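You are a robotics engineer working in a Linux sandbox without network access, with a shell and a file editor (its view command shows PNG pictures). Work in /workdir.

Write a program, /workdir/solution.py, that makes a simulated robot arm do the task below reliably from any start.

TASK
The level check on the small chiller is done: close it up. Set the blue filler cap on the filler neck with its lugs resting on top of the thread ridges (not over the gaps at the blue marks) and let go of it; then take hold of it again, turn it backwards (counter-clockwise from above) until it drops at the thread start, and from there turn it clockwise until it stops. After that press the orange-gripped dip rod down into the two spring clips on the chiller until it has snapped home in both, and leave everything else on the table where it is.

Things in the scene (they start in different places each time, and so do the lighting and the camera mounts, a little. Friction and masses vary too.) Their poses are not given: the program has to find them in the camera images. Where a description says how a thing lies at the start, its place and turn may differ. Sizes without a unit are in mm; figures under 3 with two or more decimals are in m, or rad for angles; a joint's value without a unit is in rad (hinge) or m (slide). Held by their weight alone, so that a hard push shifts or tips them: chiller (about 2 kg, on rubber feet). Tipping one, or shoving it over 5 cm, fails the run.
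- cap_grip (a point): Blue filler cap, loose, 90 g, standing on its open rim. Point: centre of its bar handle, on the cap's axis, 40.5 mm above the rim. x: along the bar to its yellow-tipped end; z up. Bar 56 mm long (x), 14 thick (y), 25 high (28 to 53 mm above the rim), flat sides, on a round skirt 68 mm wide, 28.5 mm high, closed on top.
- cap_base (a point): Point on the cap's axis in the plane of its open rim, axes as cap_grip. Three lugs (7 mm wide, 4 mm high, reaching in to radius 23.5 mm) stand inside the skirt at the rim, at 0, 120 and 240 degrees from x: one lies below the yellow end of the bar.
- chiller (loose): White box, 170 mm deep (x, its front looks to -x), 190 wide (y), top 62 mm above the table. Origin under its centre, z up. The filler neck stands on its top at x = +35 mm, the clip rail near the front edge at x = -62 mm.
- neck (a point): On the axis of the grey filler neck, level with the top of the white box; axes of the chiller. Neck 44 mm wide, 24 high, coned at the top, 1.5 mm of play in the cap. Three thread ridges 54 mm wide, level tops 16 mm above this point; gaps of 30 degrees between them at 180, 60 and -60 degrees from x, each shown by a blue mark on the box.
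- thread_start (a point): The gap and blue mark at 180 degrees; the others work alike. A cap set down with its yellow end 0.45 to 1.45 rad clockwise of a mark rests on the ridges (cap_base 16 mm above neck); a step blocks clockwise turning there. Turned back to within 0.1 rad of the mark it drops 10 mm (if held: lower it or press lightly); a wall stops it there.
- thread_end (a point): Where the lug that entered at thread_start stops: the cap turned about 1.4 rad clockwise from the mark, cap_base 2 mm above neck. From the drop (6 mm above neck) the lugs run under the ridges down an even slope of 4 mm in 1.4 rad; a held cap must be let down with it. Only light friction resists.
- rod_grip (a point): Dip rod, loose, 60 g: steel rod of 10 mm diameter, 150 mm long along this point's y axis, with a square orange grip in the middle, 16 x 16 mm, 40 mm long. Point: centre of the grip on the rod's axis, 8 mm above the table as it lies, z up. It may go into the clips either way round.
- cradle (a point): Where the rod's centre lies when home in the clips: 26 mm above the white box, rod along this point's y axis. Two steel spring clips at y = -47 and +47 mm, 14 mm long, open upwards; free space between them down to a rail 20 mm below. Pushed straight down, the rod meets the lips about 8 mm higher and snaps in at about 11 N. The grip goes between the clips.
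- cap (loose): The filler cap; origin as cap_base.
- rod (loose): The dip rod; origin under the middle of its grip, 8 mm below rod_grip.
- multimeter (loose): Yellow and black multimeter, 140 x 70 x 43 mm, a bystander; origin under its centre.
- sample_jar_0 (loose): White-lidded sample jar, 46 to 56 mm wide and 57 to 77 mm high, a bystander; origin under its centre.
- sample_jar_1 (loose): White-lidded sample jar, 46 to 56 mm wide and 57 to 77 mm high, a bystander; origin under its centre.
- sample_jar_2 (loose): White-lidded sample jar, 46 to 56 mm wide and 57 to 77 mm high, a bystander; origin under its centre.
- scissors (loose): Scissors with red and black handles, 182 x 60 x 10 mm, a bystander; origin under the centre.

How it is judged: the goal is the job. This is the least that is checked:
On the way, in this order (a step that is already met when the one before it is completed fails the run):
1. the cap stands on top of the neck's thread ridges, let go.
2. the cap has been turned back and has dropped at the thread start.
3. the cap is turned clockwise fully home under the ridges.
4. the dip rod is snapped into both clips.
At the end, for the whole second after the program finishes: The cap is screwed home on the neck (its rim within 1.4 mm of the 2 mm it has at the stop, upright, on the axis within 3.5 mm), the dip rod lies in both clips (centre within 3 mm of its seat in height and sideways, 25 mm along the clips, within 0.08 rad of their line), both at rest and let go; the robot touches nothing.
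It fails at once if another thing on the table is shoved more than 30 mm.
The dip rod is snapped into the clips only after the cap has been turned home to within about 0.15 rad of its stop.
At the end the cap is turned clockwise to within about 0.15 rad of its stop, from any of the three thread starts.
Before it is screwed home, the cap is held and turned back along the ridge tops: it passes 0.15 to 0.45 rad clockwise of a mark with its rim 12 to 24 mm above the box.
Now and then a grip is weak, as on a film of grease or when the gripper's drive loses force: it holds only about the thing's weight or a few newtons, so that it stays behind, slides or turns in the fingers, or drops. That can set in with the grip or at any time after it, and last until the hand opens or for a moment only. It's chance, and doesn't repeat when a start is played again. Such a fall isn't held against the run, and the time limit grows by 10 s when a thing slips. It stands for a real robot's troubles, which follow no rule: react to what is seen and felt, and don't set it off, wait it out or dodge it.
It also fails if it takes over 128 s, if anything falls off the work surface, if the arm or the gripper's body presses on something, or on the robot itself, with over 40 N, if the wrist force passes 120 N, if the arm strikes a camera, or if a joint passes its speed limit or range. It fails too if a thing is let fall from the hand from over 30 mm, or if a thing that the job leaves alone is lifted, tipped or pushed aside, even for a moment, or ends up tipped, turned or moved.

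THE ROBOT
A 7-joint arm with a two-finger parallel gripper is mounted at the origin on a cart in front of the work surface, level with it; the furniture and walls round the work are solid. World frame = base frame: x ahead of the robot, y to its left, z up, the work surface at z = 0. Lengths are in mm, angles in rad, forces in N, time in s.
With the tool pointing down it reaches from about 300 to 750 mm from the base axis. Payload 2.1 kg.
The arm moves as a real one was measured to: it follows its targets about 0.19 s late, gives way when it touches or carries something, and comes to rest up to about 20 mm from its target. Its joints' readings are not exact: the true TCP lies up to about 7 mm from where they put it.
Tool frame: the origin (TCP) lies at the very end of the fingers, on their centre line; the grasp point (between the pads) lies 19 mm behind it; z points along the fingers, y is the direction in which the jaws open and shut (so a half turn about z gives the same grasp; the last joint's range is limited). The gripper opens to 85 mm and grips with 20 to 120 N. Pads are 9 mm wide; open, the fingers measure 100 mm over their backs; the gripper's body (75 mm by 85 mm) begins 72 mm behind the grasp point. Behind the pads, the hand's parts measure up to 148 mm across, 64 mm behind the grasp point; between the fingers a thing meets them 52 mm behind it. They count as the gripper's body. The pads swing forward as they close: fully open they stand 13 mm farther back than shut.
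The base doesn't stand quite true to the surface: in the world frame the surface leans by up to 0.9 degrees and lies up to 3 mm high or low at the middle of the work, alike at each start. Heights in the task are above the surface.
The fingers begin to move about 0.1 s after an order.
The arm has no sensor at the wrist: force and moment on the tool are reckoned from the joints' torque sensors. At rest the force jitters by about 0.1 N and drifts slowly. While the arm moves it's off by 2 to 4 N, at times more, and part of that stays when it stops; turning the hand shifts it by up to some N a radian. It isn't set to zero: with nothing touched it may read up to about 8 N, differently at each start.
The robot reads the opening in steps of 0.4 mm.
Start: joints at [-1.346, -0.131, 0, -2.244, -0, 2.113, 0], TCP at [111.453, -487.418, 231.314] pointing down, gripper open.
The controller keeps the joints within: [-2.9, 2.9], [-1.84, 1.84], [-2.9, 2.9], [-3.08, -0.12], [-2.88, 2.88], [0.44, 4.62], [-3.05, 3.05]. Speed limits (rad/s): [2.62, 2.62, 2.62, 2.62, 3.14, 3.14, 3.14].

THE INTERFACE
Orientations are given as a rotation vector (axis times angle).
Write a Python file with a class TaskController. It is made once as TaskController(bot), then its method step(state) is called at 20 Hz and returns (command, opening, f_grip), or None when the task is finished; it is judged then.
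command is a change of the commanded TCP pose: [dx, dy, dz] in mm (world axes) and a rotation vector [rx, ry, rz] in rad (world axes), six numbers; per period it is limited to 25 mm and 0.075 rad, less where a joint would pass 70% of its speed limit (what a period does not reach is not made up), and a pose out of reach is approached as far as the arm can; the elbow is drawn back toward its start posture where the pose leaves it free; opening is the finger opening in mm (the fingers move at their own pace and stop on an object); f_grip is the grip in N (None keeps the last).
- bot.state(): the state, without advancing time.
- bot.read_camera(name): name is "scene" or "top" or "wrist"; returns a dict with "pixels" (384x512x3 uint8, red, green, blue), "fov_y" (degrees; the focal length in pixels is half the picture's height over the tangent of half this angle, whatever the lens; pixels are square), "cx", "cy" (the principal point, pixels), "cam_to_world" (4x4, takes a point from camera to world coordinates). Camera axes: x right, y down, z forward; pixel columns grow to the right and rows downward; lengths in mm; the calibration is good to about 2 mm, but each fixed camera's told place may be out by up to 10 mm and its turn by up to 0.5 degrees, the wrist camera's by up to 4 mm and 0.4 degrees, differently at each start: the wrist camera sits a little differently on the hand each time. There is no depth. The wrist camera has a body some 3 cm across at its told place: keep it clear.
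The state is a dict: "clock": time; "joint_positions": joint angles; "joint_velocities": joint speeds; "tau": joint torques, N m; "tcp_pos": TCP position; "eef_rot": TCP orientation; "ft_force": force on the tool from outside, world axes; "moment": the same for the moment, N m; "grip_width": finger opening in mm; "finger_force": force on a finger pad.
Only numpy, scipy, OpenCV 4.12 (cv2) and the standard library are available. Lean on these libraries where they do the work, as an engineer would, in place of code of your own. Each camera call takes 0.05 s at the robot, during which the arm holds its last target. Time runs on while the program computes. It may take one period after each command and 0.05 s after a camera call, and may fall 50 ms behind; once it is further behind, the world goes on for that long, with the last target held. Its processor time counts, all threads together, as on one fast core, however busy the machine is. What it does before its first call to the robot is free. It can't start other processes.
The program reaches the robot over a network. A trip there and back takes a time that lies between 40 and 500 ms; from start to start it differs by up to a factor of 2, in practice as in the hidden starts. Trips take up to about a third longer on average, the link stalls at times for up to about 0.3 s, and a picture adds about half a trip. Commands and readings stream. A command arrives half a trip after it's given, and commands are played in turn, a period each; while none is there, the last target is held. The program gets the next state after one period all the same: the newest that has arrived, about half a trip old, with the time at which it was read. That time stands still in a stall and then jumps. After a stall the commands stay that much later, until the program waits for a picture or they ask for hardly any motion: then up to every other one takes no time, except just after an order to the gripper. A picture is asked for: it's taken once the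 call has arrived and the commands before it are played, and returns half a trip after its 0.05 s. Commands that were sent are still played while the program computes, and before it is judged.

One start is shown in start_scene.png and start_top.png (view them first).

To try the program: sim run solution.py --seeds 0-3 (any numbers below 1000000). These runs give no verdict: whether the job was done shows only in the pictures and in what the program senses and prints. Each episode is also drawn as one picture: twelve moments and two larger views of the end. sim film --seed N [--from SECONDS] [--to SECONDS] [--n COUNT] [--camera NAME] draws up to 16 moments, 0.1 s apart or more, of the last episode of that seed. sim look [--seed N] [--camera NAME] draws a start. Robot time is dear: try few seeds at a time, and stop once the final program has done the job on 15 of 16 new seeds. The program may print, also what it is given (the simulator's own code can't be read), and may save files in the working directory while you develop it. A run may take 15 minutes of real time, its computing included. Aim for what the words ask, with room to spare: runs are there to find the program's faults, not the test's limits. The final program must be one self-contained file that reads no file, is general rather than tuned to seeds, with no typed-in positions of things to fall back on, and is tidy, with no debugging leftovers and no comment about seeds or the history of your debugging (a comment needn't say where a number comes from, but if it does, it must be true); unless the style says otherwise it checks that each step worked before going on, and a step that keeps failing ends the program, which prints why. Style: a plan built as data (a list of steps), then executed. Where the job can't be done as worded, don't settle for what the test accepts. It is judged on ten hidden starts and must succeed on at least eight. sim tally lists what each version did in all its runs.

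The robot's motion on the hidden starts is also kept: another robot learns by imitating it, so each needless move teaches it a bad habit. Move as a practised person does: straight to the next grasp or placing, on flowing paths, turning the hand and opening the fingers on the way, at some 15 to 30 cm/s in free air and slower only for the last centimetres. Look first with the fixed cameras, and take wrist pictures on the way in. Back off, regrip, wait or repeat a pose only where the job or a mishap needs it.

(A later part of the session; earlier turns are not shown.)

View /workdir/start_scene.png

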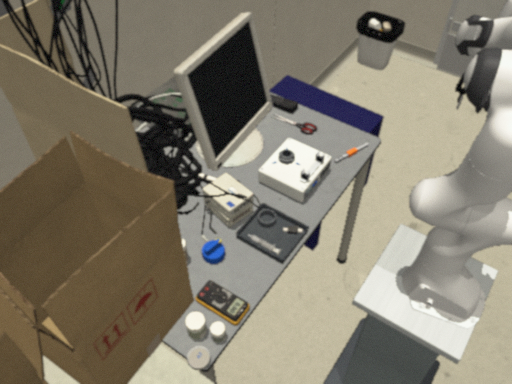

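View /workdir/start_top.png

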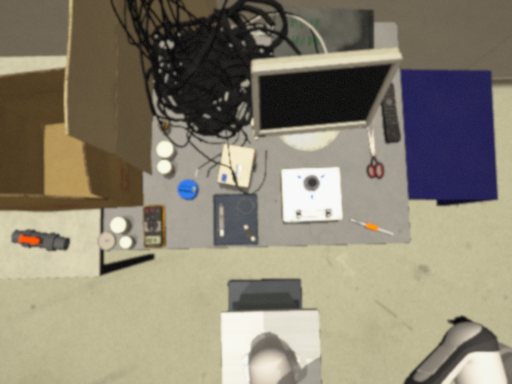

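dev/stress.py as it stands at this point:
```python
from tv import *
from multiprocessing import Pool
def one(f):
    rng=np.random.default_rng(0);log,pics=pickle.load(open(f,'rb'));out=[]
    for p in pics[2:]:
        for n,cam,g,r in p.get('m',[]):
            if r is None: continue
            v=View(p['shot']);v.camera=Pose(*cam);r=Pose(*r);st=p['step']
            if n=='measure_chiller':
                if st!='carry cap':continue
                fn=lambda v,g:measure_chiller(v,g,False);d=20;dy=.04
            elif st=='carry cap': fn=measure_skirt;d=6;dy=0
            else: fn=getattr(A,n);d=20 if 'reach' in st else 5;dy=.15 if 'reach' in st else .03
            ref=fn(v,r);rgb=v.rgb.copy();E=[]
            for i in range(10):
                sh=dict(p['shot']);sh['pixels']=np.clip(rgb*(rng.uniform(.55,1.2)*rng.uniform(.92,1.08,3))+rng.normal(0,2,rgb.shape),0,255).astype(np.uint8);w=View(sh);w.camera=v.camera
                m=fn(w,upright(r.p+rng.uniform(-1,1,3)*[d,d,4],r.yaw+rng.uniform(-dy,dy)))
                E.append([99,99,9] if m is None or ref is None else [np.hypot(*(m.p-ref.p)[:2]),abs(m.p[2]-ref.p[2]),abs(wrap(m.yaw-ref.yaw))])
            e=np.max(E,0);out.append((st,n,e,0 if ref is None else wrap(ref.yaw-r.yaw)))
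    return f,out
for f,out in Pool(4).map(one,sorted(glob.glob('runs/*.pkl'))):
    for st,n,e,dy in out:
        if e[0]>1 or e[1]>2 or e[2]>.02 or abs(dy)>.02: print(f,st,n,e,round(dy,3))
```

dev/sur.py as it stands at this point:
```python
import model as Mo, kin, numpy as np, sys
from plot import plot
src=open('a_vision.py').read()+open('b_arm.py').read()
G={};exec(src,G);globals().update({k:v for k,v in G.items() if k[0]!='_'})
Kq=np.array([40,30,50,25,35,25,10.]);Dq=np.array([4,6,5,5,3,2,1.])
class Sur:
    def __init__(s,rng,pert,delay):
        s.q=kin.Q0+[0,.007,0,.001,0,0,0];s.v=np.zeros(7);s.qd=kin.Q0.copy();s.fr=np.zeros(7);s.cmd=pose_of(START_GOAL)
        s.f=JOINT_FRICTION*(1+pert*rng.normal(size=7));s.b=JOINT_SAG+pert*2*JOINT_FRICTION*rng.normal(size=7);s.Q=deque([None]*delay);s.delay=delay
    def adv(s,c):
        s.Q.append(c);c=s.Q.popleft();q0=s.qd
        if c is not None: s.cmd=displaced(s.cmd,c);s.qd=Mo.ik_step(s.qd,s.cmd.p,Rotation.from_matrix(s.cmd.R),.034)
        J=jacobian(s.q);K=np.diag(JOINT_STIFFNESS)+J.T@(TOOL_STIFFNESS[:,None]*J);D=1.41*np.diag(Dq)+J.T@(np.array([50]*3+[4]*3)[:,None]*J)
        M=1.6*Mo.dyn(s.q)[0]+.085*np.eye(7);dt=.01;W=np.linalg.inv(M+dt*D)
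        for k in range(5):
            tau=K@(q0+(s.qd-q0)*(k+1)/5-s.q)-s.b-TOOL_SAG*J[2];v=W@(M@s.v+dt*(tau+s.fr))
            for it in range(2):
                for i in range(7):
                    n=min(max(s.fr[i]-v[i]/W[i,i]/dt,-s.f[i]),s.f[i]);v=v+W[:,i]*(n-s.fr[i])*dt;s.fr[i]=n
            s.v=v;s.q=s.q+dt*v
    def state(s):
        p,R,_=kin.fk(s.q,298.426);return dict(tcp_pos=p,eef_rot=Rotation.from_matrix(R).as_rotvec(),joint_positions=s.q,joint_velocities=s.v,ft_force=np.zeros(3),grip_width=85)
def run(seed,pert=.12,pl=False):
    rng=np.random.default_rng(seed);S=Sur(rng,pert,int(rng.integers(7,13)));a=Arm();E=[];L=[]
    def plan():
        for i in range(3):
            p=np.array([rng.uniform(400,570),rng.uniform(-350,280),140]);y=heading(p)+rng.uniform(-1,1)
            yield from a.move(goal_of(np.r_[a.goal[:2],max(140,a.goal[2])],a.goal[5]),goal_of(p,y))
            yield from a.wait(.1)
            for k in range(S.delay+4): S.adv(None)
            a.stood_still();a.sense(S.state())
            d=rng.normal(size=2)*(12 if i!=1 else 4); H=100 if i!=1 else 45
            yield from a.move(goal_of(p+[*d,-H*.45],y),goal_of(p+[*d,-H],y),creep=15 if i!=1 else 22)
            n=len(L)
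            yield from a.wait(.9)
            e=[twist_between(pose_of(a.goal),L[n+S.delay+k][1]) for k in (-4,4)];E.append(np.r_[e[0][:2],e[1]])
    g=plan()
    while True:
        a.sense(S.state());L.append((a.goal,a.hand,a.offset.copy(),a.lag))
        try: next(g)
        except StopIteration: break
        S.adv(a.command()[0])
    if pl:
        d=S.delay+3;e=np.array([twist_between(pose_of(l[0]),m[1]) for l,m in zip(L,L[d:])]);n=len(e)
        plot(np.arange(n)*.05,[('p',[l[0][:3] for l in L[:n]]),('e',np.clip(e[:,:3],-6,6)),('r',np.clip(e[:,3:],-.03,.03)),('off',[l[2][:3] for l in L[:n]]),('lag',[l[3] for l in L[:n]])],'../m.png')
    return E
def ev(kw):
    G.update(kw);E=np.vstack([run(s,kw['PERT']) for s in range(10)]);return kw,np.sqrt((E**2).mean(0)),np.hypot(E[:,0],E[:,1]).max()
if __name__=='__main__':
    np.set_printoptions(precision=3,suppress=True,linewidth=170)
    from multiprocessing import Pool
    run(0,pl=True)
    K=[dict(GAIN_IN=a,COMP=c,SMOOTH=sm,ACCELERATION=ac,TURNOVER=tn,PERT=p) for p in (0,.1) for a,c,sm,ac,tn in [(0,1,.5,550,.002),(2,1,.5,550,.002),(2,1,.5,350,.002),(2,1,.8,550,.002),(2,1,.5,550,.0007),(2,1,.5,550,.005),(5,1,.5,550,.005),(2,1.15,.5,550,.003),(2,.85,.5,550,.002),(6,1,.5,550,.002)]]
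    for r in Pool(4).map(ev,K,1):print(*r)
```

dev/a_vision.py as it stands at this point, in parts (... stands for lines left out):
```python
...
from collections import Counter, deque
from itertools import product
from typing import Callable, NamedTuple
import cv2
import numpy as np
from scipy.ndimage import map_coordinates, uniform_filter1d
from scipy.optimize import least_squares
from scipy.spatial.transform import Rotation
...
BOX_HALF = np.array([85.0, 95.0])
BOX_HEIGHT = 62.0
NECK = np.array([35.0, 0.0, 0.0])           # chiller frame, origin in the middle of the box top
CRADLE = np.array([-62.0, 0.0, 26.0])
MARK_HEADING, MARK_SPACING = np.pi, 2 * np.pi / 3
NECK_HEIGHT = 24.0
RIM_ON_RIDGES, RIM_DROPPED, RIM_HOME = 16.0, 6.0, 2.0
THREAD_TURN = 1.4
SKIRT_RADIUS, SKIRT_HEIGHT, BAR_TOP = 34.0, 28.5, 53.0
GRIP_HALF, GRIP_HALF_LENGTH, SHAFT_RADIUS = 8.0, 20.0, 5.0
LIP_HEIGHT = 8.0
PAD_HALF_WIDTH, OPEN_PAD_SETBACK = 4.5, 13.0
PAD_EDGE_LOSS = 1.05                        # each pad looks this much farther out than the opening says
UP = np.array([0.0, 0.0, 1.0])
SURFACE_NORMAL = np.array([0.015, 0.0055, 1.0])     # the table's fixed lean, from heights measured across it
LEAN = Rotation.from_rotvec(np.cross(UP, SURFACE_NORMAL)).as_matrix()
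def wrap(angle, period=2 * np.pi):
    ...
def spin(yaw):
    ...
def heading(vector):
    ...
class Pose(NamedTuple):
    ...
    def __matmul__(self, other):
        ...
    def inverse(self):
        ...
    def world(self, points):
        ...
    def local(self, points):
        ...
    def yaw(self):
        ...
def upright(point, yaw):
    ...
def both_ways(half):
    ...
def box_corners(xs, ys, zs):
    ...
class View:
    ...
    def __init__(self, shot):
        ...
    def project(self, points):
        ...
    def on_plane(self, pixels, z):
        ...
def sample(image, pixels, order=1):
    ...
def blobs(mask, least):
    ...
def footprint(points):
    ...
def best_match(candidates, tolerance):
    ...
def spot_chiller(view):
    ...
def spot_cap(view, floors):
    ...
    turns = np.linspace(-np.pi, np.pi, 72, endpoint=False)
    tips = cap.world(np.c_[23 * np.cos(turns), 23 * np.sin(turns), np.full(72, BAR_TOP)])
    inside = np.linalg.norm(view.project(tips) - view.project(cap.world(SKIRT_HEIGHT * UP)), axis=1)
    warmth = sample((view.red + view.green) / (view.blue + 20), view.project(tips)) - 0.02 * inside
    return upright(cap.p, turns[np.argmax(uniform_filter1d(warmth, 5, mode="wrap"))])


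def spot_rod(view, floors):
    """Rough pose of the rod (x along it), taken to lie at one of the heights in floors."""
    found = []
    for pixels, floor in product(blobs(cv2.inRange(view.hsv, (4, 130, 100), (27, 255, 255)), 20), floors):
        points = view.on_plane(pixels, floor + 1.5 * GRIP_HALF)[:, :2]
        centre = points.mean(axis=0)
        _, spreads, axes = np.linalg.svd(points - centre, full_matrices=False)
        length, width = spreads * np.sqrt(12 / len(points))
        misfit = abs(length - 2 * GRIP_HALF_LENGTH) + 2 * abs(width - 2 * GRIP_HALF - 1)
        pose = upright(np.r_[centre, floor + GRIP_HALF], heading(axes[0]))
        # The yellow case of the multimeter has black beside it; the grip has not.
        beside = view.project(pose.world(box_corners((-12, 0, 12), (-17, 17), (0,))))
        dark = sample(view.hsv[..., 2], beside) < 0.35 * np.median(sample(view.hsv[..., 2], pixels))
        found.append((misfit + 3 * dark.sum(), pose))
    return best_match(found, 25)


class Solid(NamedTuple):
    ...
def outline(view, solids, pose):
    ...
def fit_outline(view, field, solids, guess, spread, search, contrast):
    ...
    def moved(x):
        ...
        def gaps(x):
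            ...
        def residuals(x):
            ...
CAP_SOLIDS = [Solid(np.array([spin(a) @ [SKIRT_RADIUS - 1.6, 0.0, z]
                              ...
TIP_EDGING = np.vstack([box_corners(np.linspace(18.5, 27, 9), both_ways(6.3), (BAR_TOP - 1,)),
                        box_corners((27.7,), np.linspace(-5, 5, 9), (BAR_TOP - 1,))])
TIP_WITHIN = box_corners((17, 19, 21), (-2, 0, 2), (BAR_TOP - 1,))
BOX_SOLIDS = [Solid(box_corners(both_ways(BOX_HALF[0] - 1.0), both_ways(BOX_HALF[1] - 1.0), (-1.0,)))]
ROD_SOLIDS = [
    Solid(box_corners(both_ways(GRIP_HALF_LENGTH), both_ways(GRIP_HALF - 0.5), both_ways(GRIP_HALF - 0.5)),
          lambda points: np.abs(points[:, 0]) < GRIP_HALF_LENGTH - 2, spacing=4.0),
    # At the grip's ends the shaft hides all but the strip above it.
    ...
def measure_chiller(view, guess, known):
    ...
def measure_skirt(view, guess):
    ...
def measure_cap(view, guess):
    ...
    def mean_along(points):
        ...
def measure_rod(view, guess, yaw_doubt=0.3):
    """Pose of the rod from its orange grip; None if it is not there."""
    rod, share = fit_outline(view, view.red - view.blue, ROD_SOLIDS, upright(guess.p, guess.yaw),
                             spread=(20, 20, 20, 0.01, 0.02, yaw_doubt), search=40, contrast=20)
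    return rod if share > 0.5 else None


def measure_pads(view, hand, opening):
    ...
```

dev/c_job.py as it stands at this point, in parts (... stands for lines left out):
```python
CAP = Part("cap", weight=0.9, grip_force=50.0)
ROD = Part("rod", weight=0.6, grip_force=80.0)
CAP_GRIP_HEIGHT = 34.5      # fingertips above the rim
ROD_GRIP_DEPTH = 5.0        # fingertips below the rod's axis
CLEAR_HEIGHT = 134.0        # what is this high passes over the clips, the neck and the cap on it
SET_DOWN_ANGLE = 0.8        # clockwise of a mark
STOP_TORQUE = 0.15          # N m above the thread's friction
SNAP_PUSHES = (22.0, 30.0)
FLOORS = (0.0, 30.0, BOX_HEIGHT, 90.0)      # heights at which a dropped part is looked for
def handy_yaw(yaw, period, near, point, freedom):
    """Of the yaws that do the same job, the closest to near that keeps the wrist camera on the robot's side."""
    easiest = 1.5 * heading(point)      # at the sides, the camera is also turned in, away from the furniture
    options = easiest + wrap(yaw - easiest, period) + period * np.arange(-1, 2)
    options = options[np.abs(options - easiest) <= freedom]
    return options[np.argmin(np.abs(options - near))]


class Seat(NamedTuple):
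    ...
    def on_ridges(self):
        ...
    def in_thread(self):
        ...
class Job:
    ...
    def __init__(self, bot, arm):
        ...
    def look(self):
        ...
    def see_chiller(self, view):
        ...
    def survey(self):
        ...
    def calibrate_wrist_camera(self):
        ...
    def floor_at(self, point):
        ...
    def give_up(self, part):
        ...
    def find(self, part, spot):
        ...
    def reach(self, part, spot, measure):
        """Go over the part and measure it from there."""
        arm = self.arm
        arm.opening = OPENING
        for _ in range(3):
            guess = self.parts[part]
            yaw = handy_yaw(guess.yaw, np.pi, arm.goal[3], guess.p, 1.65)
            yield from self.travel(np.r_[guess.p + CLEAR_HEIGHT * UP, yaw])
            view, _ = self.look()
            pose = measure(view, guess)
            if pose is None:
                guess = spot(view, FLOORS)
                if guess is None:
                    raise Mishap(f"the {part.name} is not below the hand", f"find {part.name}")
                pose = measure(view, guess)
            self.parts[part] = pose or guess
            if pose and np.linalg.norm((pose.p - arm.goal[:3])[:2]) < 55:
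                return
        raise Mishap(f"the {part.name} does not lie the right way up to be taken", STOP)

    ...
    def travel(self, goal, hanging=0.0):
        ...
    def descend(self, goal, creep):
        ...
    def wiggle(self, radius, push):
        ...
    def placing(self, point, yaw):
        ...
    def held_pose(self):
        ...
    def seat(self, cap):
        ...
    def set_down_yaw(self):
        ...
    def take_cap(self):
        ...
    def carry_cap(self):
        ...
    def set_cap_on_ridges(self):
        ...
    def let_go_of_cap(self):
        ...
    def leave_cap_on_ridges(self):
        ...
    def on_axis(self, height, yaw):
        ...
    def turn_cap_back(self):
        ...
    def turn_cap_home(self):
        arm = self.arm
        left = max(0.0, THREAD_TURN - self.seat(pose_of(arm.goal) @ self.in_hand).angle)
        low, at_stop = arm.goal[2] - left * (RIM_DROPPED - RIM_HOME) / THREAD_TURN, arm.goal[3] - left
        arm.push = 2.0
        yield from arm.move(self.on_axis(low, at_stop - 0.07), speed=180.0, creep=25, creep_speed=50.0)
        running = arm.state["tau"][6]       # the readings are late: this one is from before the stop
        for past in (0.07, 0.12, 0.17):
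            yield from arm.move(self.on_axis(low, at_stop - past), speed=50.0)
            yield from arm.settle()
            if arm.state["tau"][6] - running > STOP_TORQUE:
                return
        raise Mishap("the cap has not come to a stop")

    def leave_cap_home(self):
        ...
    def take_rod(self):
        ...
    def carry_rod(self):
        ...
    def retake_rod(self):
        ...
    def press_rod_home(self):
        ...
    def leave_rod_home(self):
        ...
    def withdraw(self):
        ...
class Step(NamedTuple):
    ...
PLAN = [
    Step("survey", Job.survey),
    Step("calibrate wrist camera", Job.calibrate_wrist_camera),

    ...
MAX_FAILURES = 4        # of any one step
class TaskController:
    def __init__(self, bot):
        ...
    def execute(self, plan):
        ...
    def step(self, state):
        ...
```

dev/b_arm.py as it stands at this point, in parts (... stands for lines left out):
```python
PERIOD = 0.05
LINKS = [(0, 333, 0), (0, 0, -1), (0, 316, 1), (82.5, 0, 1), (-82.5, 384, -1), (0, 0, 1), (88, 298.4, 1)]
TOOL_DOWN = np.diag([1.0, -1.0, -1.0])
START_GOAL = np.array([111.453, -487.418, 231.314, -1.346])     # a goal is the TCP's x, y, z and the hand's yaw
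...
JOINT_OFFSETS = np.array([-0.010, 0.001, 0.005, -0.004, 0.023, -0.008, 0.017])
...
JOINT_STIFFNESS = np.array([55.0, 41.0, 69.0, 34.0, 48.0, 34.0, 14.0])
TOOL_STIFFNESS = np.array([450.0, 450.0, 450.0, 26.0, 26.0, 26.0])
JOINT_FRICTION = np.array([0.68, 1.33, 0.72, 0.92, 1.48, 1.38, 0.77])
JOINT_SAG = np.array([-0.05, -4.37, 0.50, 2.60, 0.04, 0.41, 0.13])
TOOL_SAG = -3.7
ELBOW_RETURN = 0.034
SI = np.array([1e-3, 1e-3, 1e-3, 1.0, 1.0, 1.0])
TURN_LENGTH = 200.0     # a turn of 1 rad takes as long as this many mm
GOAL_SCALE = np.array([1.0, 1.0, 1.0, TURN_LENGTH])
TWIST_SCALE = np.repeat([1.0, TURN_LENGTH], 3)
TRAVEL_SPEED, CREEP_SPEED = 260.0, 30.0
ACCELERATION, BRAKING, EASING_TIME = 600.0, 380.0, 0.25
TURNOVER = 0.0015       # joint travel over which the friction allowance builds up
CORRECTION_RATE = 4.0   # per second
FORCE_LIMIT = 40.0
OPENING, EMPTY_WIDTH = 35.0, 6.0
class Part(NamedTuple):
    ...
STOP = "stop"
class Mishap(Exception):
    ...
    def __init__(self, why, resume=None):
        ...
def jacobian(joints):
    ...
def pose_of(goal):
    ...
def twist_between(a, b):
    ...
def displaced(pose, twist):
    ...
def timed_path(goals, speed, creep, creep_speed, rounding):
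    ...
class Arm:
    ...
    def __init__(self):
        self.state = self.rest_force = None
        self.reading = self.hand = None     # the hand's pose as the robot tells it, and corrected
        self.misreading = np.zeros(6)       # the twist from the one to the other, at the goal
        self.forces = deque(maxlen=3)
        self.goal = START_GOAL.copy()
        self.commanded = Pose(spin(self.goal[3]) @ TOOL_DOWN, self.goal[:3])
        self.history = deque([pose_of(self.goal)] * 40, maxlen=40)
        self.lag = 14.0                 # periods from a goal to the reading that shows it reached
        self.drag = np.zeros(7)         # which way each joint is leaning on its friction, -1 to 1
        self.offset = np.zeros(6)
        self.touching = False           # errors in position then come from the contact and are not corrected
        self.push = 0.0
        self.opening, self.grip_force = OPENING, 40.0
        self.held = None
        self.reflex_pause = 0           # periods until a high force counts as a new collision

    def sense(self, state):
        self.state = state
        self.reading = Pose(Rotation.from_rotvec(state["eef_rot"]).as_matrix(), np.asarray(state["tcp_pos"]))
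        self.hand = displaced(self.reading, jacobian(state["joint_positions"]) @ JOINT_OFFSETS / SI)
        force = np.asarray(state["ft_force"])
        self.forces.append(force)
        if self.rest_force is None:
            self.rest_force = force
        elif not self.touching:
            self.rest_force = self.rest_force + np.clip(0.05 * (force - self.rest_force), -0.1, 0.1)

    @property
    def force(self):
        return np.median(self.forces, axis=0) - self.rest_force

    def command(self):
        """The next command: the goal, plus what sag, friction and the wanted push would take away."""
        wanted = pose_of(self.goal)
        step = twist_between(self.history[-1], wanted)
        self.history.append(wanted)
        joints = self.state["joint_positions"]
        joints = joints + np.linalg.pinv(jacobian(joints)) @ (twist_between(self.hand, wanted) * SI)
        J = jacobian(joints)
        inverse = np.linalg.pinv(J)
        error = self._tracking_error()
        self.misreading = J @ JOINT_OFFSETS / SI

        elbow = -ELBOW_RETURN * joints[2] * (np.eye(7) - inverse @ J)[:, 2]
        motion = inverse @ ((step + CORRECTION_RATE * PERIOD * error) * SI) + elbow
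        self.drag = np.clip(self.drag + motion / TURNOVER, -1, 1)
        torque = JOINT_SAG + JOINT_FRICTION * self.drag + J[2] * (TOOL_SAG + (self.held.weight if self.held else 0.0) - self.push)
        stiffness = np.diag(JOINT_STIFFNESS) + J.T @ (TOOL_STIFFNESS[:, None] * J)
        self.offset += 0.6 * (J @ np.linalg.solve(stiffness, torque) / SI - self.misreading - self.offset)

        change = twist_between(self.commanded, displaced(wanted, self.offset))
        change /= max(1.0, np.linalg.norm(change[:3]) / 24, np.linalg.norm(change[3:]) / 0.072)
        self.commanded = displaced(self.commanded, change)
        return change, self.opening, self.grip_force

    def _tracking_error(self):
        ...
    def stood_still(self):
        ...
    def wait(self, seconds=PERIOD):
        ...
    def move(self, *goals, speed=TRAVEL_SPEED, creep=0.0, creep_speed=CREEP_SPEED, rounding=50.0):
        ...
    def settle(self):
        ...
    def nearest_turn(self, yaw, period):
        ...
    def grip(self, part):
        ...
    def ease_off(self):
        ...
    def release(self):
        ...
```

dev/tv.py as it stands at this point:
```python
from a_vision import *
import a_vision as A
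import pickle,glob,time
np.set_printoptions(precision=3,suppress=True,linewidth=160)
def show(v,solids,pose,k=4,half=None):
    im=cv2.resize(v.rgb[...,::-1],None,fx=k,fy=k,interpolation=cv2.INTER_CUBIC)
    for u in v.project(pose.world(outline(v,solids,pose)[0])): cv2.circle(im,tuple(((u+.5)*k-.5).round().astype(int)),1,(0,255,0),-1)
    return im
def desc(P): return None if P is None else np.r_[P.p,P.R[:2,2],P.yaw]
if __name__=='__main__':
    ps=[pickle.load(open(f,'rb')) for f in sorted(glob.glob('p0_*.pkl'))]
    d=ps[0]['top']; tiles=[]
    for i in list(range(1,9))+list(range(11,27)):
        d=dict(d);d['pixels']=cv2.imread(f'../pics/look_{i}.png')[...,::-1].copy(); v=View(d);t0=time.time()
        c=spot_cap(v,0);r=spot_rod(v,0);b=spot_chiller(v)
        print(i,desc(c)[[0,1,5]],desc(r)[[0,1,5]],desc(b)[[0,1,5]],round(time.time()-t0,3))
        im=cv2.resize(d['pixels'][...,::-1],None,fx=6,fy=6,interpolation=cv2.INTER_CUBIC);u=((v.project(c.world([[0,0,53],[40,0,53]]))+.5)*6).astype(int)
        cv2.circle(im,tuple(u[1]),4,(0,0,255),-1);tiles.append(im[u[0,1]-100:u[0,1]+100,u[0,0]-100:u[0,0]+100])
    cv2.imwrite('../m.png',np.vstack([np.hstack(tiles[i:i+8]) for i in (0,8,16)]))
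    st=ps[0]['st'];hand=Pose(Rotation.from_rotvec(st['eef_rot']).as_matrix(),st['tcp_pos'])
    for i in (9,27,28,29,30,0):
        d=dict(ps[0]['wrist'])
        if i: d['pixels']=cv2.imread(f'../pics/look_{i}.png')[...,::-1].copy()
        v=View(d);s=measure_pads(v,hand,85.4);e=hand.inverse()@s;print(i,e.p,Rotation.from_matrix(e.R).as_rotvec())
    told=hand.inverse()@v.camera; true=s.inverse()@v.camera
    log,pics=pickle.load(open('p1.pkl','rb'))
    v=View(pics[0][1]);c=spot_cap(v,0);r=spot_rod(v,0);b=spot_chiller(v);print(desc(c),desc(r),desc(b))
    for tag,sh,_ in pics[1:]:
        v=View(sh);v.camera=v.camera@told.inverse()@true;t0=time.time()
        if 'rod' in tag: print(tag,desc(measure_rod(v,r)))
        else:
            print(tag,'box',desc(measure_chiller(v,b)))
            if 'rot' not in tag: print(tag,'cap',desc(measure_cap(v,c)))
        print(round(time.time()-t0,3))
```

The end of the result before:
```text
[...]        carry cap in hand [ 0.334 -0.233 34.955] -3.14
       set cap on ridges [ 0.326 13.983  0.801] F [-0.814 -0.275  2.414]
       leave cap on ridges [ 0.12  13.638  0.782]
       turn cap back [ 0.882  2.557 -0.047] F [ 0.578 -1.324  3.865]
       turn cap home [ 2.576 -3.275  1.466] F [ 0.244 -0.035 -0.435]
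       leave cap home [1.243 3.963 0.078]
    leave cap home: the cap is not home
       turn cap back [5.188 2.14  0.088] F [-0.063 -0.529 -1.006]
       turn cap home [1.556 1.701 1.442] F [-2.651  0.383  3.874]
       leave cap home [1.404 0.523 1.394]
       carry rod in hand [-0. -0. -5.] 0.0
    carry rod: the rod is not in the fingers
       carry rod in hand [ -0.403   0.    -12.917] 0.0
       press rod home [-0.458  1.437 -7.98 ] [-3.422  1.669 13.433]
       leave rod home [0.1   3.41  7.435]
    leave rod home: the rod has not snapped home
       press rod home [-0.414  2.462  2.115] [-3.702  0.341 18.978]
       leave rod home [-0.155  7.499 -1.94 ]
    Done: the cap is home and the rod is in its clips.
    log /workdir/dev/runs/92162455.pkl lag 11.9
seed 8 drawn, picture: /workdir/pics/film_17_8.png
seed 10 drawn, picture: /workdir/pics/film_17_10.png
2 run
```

```bash
cd /workdir/dev; python3 pl.py 92162733 | tail -12; python3 -c "
import cv2
cv2.imwrite('../m2.png',cv2.imread('../m2.png')[384:])"
```

View /workdir/m2.png

View /workdir/m.png

```text
 leave cap on ridges measure_skirt [ 550.107 -149.069   77.112    0.013    0.008    2.515]
 leave cap on ridges measure_cap [ 550.107 -149.069   77.112    0.015    0.005    2.534]
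 leave cap home measure_chiller [ 514.124 -155.074   62.739    0.015    0.006    0.167]
 leave cap home measure_skirt [ 549.938 -150.401   67.352    0.015    0.008    1.746]
 leave cap home measure_cap [ 549.938 -150.401   67.352    0.015    0.005   -3.068]
 leave cap home measure_chiller [ 514.221 -155.002   62.729    0.015    0.005    0.167]
 leave cap home measure_skirt [ 548.946 -150.678   63.787    0.016    0.008    1.855]
 leave cap home measure_cap [ 548.946 -150.678   63.787    0.015    0.005    1.923]
 reach rod measure_rod [ 445.278 -329.886    7.695    0.016    0.004    2.217]
 reach rod measure_rod [ 628.969 -368.705  -17.442    0.017    0.006   -2.772]
 reach rod measure_rod [ 630.941 -371.005  -20.929    0.015    0.005   -2.717]
 reach rod measure_rod [ 637.65  -381.698  -21.207    0.015    0.005   -2.668]
```

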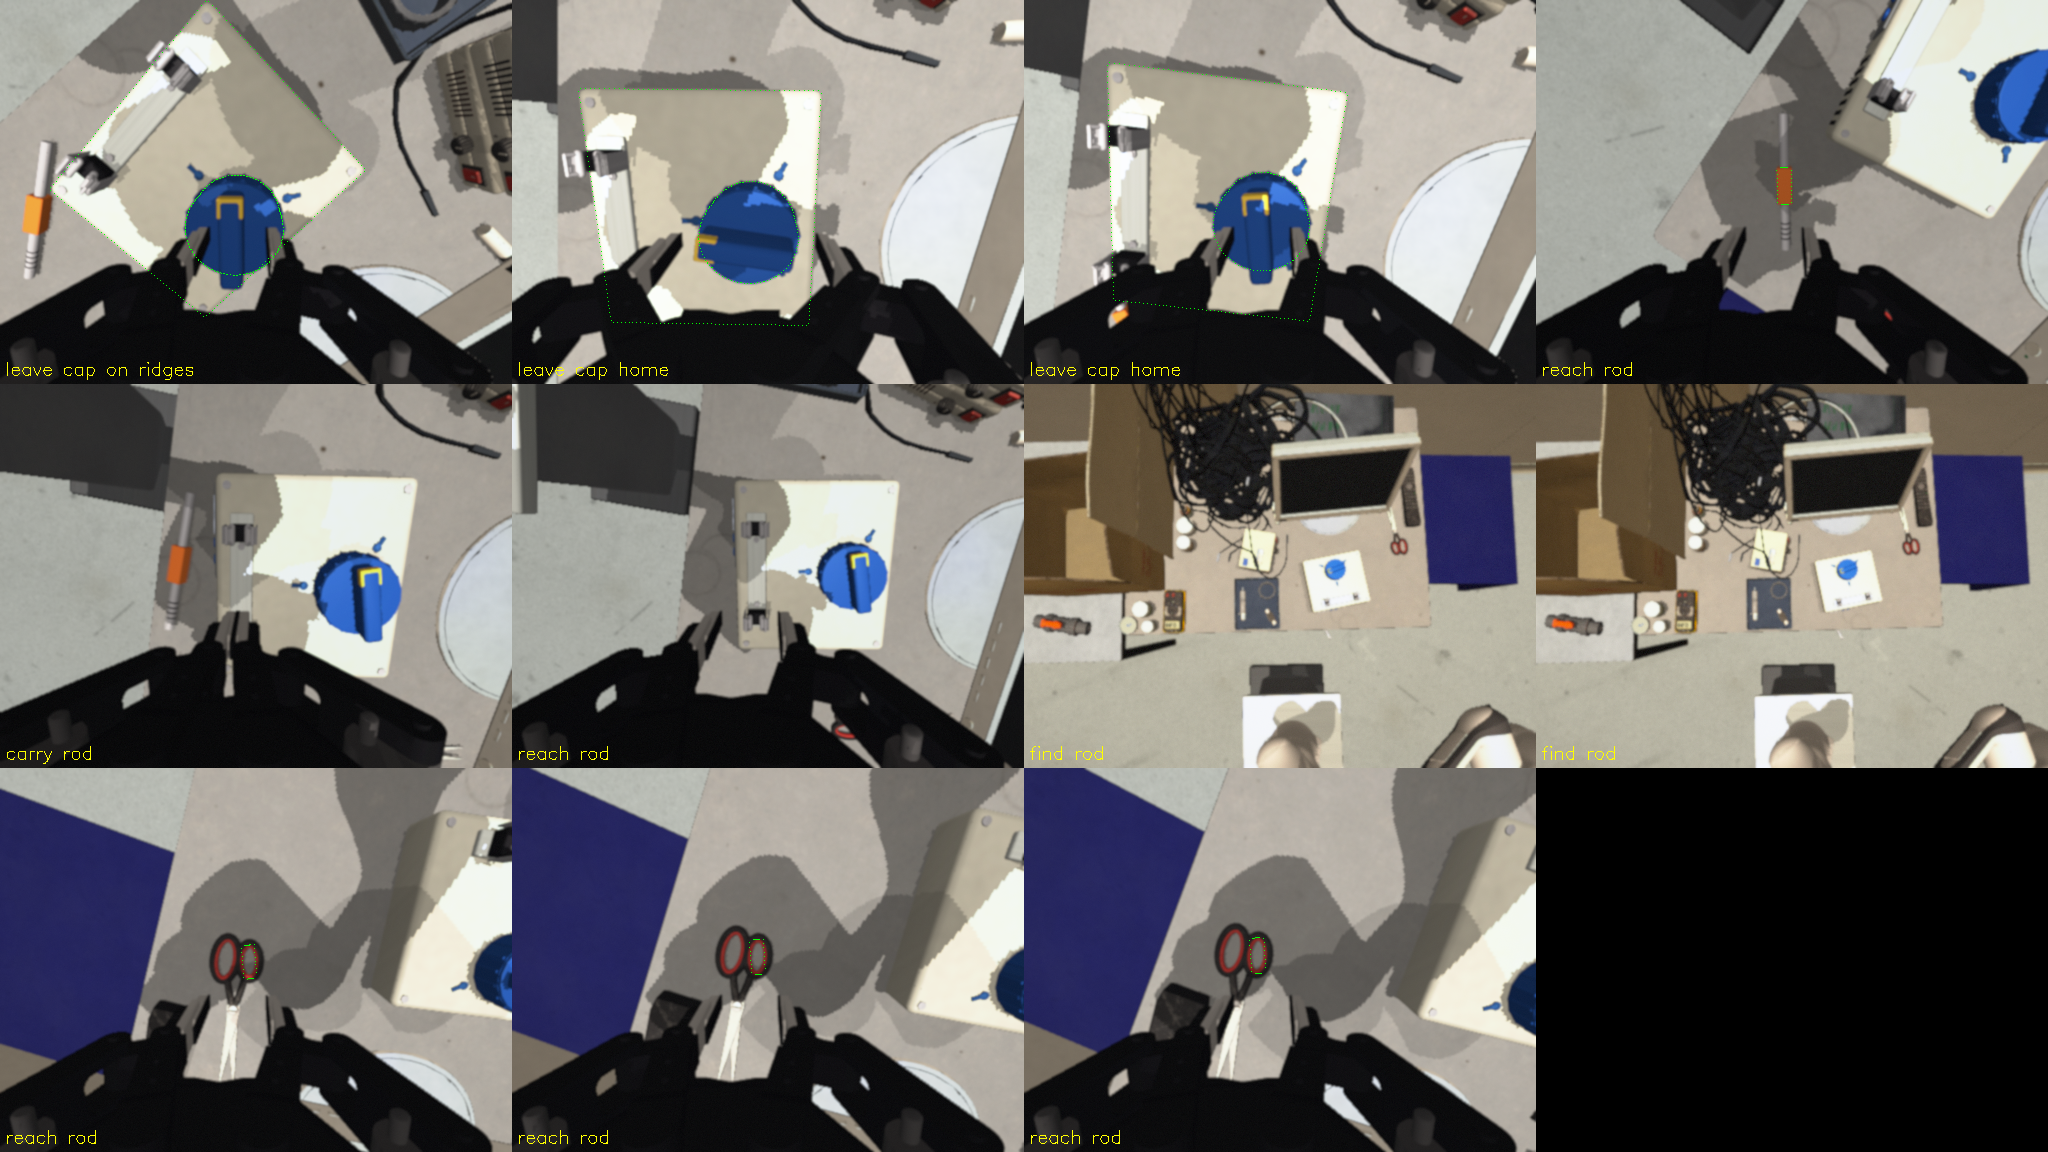

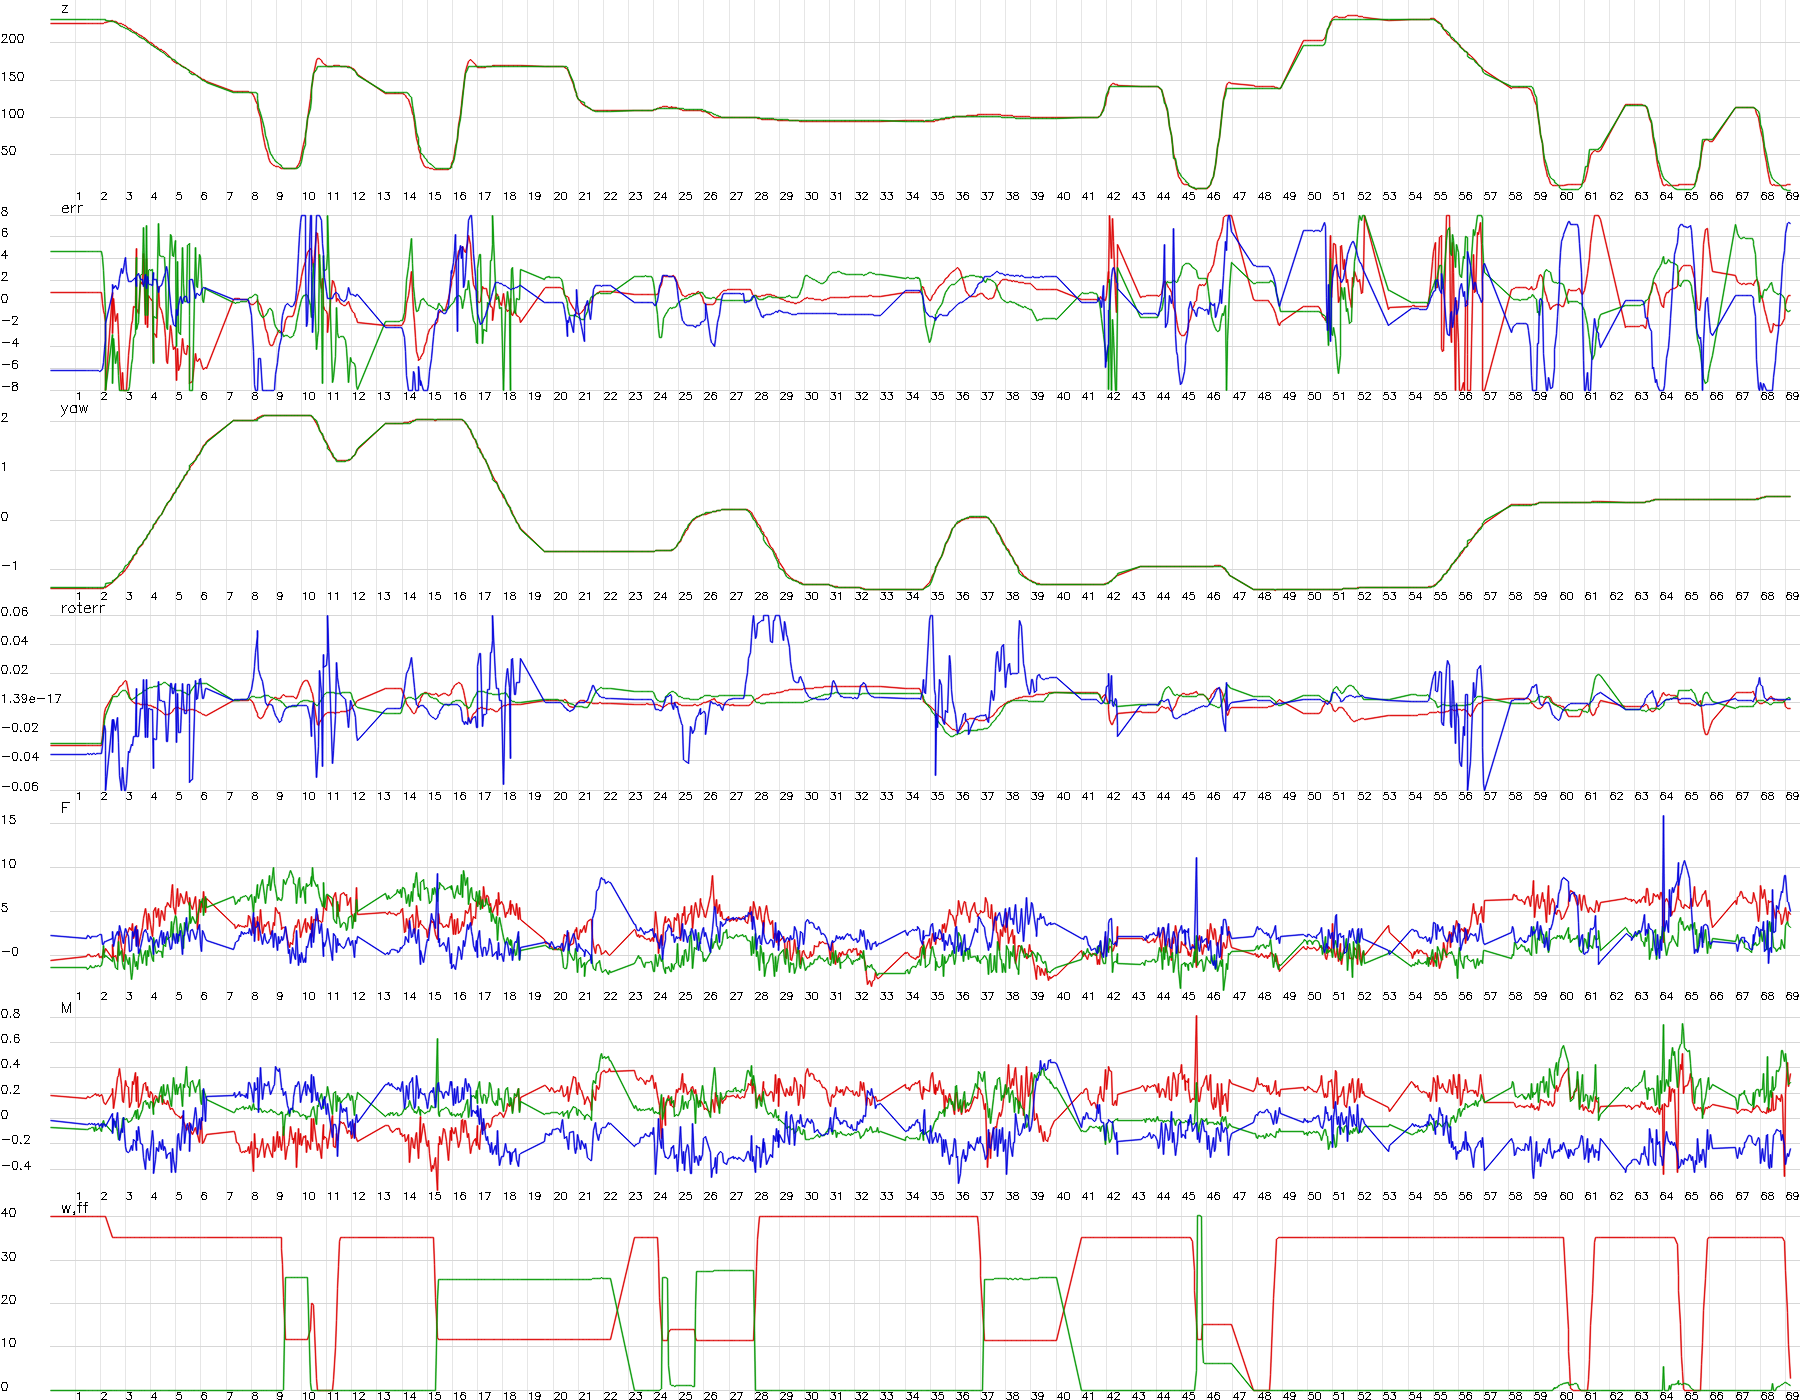

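```bash
cd /workdir/dev; python3 - <<'E'
def sub(s,a,b):
    assert a in s,a
    return s.replace(a,b)
s=open('a_vision.py').read()
s=sub(s,"blobs(cv2.inRange(view.hsv, (4, 130, 100), (27, 255, 255)), 20)","blobs(orange(view), 20)")
s=sub(s,"def spot_rod(",'''def orange(view):
    return cv2.inRange(view.hsv, (7, 120, 60), (28, 255, 255))


def spot_rod(''')
s=sub(s,"    return rod if share > 0.5 else None\n",'''    face = rod.world(box_corners(np.linspace(-15, 15, 7), (-3, 0, 3), (GRIP_HALF,)))
    solid = np.mean(sample(orange(view), view.project(face), 0) > 0)
    return rod if share > 0.5 and solid > 0.6 else None
''')
open('a_vision.py','w').write(s)
s=open('c_job.py').read()
s=sub(s,'''    easiest = 1.5 * heading(point)      # at the sides, the camera is also turned in, away from the furniture
    options = easiest + wrap(yaw - easiest, period) + period * np.arange(-1, 2)
    options = options[np.abs(options - easiest) <= freedom]
''','''    bearing = heading(point)
    options = bearing + wrap(yaw - bearing, period) + period * np.arange(-1, 2)
    options = options[np.abs(options - bearing) <= freedom]
''').replace("guess.p, 1.65)","guess.p, 1.7)")
s=sub(s,'''running = arm.state["tau"][6]       # the readings are late: this one is from before the stop''','''running = arm.wrist_torque          # the readings are late: these are from before the stop''')
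s=sub(s,'''arm.state["tau"][6] - running''','''arm.wrist_torque - running''')
open('c_job.py','w').write(s)
s=open('b_arm.py').read()
s=sub(s,"self.forces = deque(maxlen=3)","self.forces, self.wrist_torques = deque(maxlen=3), deque(maxlen=5)")
s=sub(s,"        self.forces.append(force)\n","        self.forces.append(force)\n        self.wrist_torques.append(state[\"tau\"][6])\n")
s=sub(s,"    def command(self):",'''    @property
    def wrist_torque(self):
        return np.median(self.wrist_torques)

    def command(self):''')
open('b_arm.py','w').write(s)
E
cd ..; for s in $(seq 24 63); do sim look --seed $s --camera top >/dev/null; done; for s in $(seq 24 43); do sim look --seed $s --camera wrist >/dev/null; done; cd dev; cat > s3.py <<'E'
from tv import *
ps=[pickle.load(open(f,'rb')) for f in sorted(glob.glob('p0_*.pkl'))]
B=[];_b=A.best_match
def bm(c,t):
    near=sorted(round(float(x[0]),1) for x in c if x[1].p[0]>250 and np.hypot(*x[1].p[:2])<760);B.append(near[:2]);return _b(c,t)
A.best_match=bm
ids=list(range(1,9))+list(range(11,27))+list(range(31,71));T=[];W=[]
for i in ids:
    d=dict(ps[0]['top']);d['pixels']=cv2.imread(f'../pics/look_{i}.png')[...,::-1].copy();v=View(d);B.clear()
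    c=spot_cap(v,[0.]);r=spot_rod(v,[0.]);b=spot_chiller(v);W.append([B[0][0],B[1][0],(B[1]+[99])[1],B[2][0]])
    if c is None or r is None or b is None: print('MISS',i,B);continue
    im=d['pixels'][...,::-1].copy()
    for P,L,z in ((c,60,53),(r,40,0),(b,70,0)): u=v.project(P.world([[0,0,z],[L,0,z]])).round().astype(int);cv2.line(im,tuple(u[0]),tuple(u[1]),(0,0,255) if P is not r else (0,255,0))
    if i>30:T.append(im[120:260,100:420])
W=np.array(W);print('worst misfit cap, rod, chiller',W[:,[0,1,3]].max(0),'best false rod',np.sort(W[:,2])[:5])
cv2.imwrite('../m.png',cv2.resize(np.vstack([np.hstack(T[i:i+5]) for i in range(0,40,5)]),None,fx=1.25,fy=1.25))
_f=A.fit_outline;SH=[]
def f(*a,**k):
    r=_f(*a,**k);SH.append(round(float(r[1]),2));return r
A.fit_outline=f
st=ps[0]['st'];hand=Pose(Rotation.from_rotvec(st['eef_rot']).as_matrix(),st['tcp_pos']);E=[]
for i in range(71,91):
    d=dict(ps[0]['wrist']);d['pixels']=cv2.imread(f'../pics/look_{i}.png')[...,::-1].copy();s=measure_pads(View(d),hand,85.41);E.append((hand.inverse()@s).p)
print(SH,np.mean(E,0),np.min(E,0),np.max(E,0))
log,pics=pickle.load(open('runs/92162733.pkl','rb'))
for p in pics[-5:]:
    v=View(p['shot'])
    if p['name']=='top':print('top',spot_rod(v,[0.]))
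    else: n,cam,g,r=p['m'][0];v.camera=Pose(*cam);print(measure_rod(v,Pose(*g)),spot_rod(v,(0,30,62,90)))
E
python3 s3.py;  OMP_NUM_THREADS=1 python3 stress.py | grep -v "measure_cap \[0\.[0-4]"
```

View /workdir/m.png

```text
worst misfit cap, rod, chiller [25.3 10.1  9.3] best false rod [ 22.5  49.5  69.7 101.4 101.5]
[0.94, 0.92, 0.94, 0.96, 0.98, 0.94, 0.96, 0.94, 0.94, 0.98, 0.92, 0.94, 0.96, 0.96, 0.61, 0.96, 0.96, 0.98, 0.69, 0.96] [ 0.809 -0.804  3.25 ] [-2.922 -4.072  0.157] [3.87  2.056 6.054]
top None
top None
None None
None None
None None
runs/92151268.pkl reach rod measure_rod [0.85  3.302 0.01 ] -0.014
runs/92153822.pkl reach rod measure_rod [0.787 2.168 0.01 ] -0.003
runs/92153894.pkl reach rod measure_rod [0.694 2.396 0.005] 0.004
runs/92153894.pkl carry rod measure_rod [1.342 0.671 0.084] -0.003
runs/92153990.pkl carry rod measure_rod [0.136 0.261 0.01 ] 0.024
runs/92158008.pkl reach rod measure_rod [0.734 2.427 0.049] -0.025
runs/92158008.pkl carry rod measure_rod [1.03  1.027 0.063] 0.002
runs/92158017.pkl reach rod measure_rod [0.924 1.1   0.031] 0.002
runs/92160737.pkl reach cap measure_skirt [0.158 1.129 0.141] 0.0
runs/92160737.pkl reach cap measure_skirt [0.381 0.673 0.15 ] -0.0
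runs/92160737.pkl reach cap measure_skirt [0.327 0.923 0.133] -0.0
runs/92160737.pkl reach cap measure_skirt [0.397 1.684 0.134] -0.0
runs/92160737.pkl reach cap measure_skirt [0.26  0.885 0.149] -0.0
runs/92160737.pkl reach cap measure_skirt [0.214 1.272 0.144] -0.0
runs/92160737.pkl reach cap measure_skirt [0.188 1.087 0.149] -0.0
runs/92160737.pkl reach cap measure_skirt [0.203 0.726 0.145] -0.0
runs/92160967.pkl reach cap measure_skirt [0.167 0.339 0.141] -0.0
runs/92160967.pkl reach cap measure_skirt [0.823 1.426 0.15 ] 0.0
runs/92160967.pkl reach cap measure_skirt [0.152 0.396 0.134] 0.0
runs/92160967.pkl reach cap measure_skirt [0.151 0.282 0.134] 0.0
runs/92160967.pkl reach cap measure_skirt [0.166 0.309 0.149] 0.0
runs/92160967.pkl reach cap measure_skirt [0.192 0.458 0.144] 0.0
runs/92160967.pkl reach cap measure_skirt [0.19  0.243 0.149] 0.0
runs/92160967.pkl reach cap measure_skirt [0.072 0.275 0.145] 0.0
runs/92162455.pkl reach cap measure_skirt [0.158 1.129 0.141] 0.0
runs/92162455.pkl reach cap measure_skirt [0.214 0.364 0.15 ] 0.0
runs/92162455.pkl leave cap on ridges measure_skirt [0.179 0.303 0.029] 0.0
runs/92162455.pkl leave cap home measure_skirt [0.14  0.212 0.029] 0.0
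runs/92162455.pkl leave cap home measure_skirt [0.112 0.216 0.025] 0.0
runs/92162455.pkl reach rod measure_rod [5.193 2.815 0.171] -0.0
runs/92162455.pkl carry rod measure_rod [0.285 0.495 0.004] 0.092
runs/92162733.pkl reach cap measure_skirt [0.167 0.339 0.141] -0.0
runs/92162733.pkl reach cap measure_skirt [0.235 0.582 0.15 ] -0.0
runs/92162733.pkl leave cap on ridges measure_skirt [0.19  0.363 0.029] -0.0
runs/92162733.pkl leave cap home measure_skirt [0.206 0.32  0.029] 0.0
runs/92162733.pkl leave cap home measure_skirt [0.234 0.351 0.025] 0.0
runs/92162733.pkl reach rod measure_rod [99 99  9] 0
runs/92162733.pkl reach rod measure_rod [99 99  9] 0
runs/92162733.pkl reach rod measure_rod [99 99  9] 0
```

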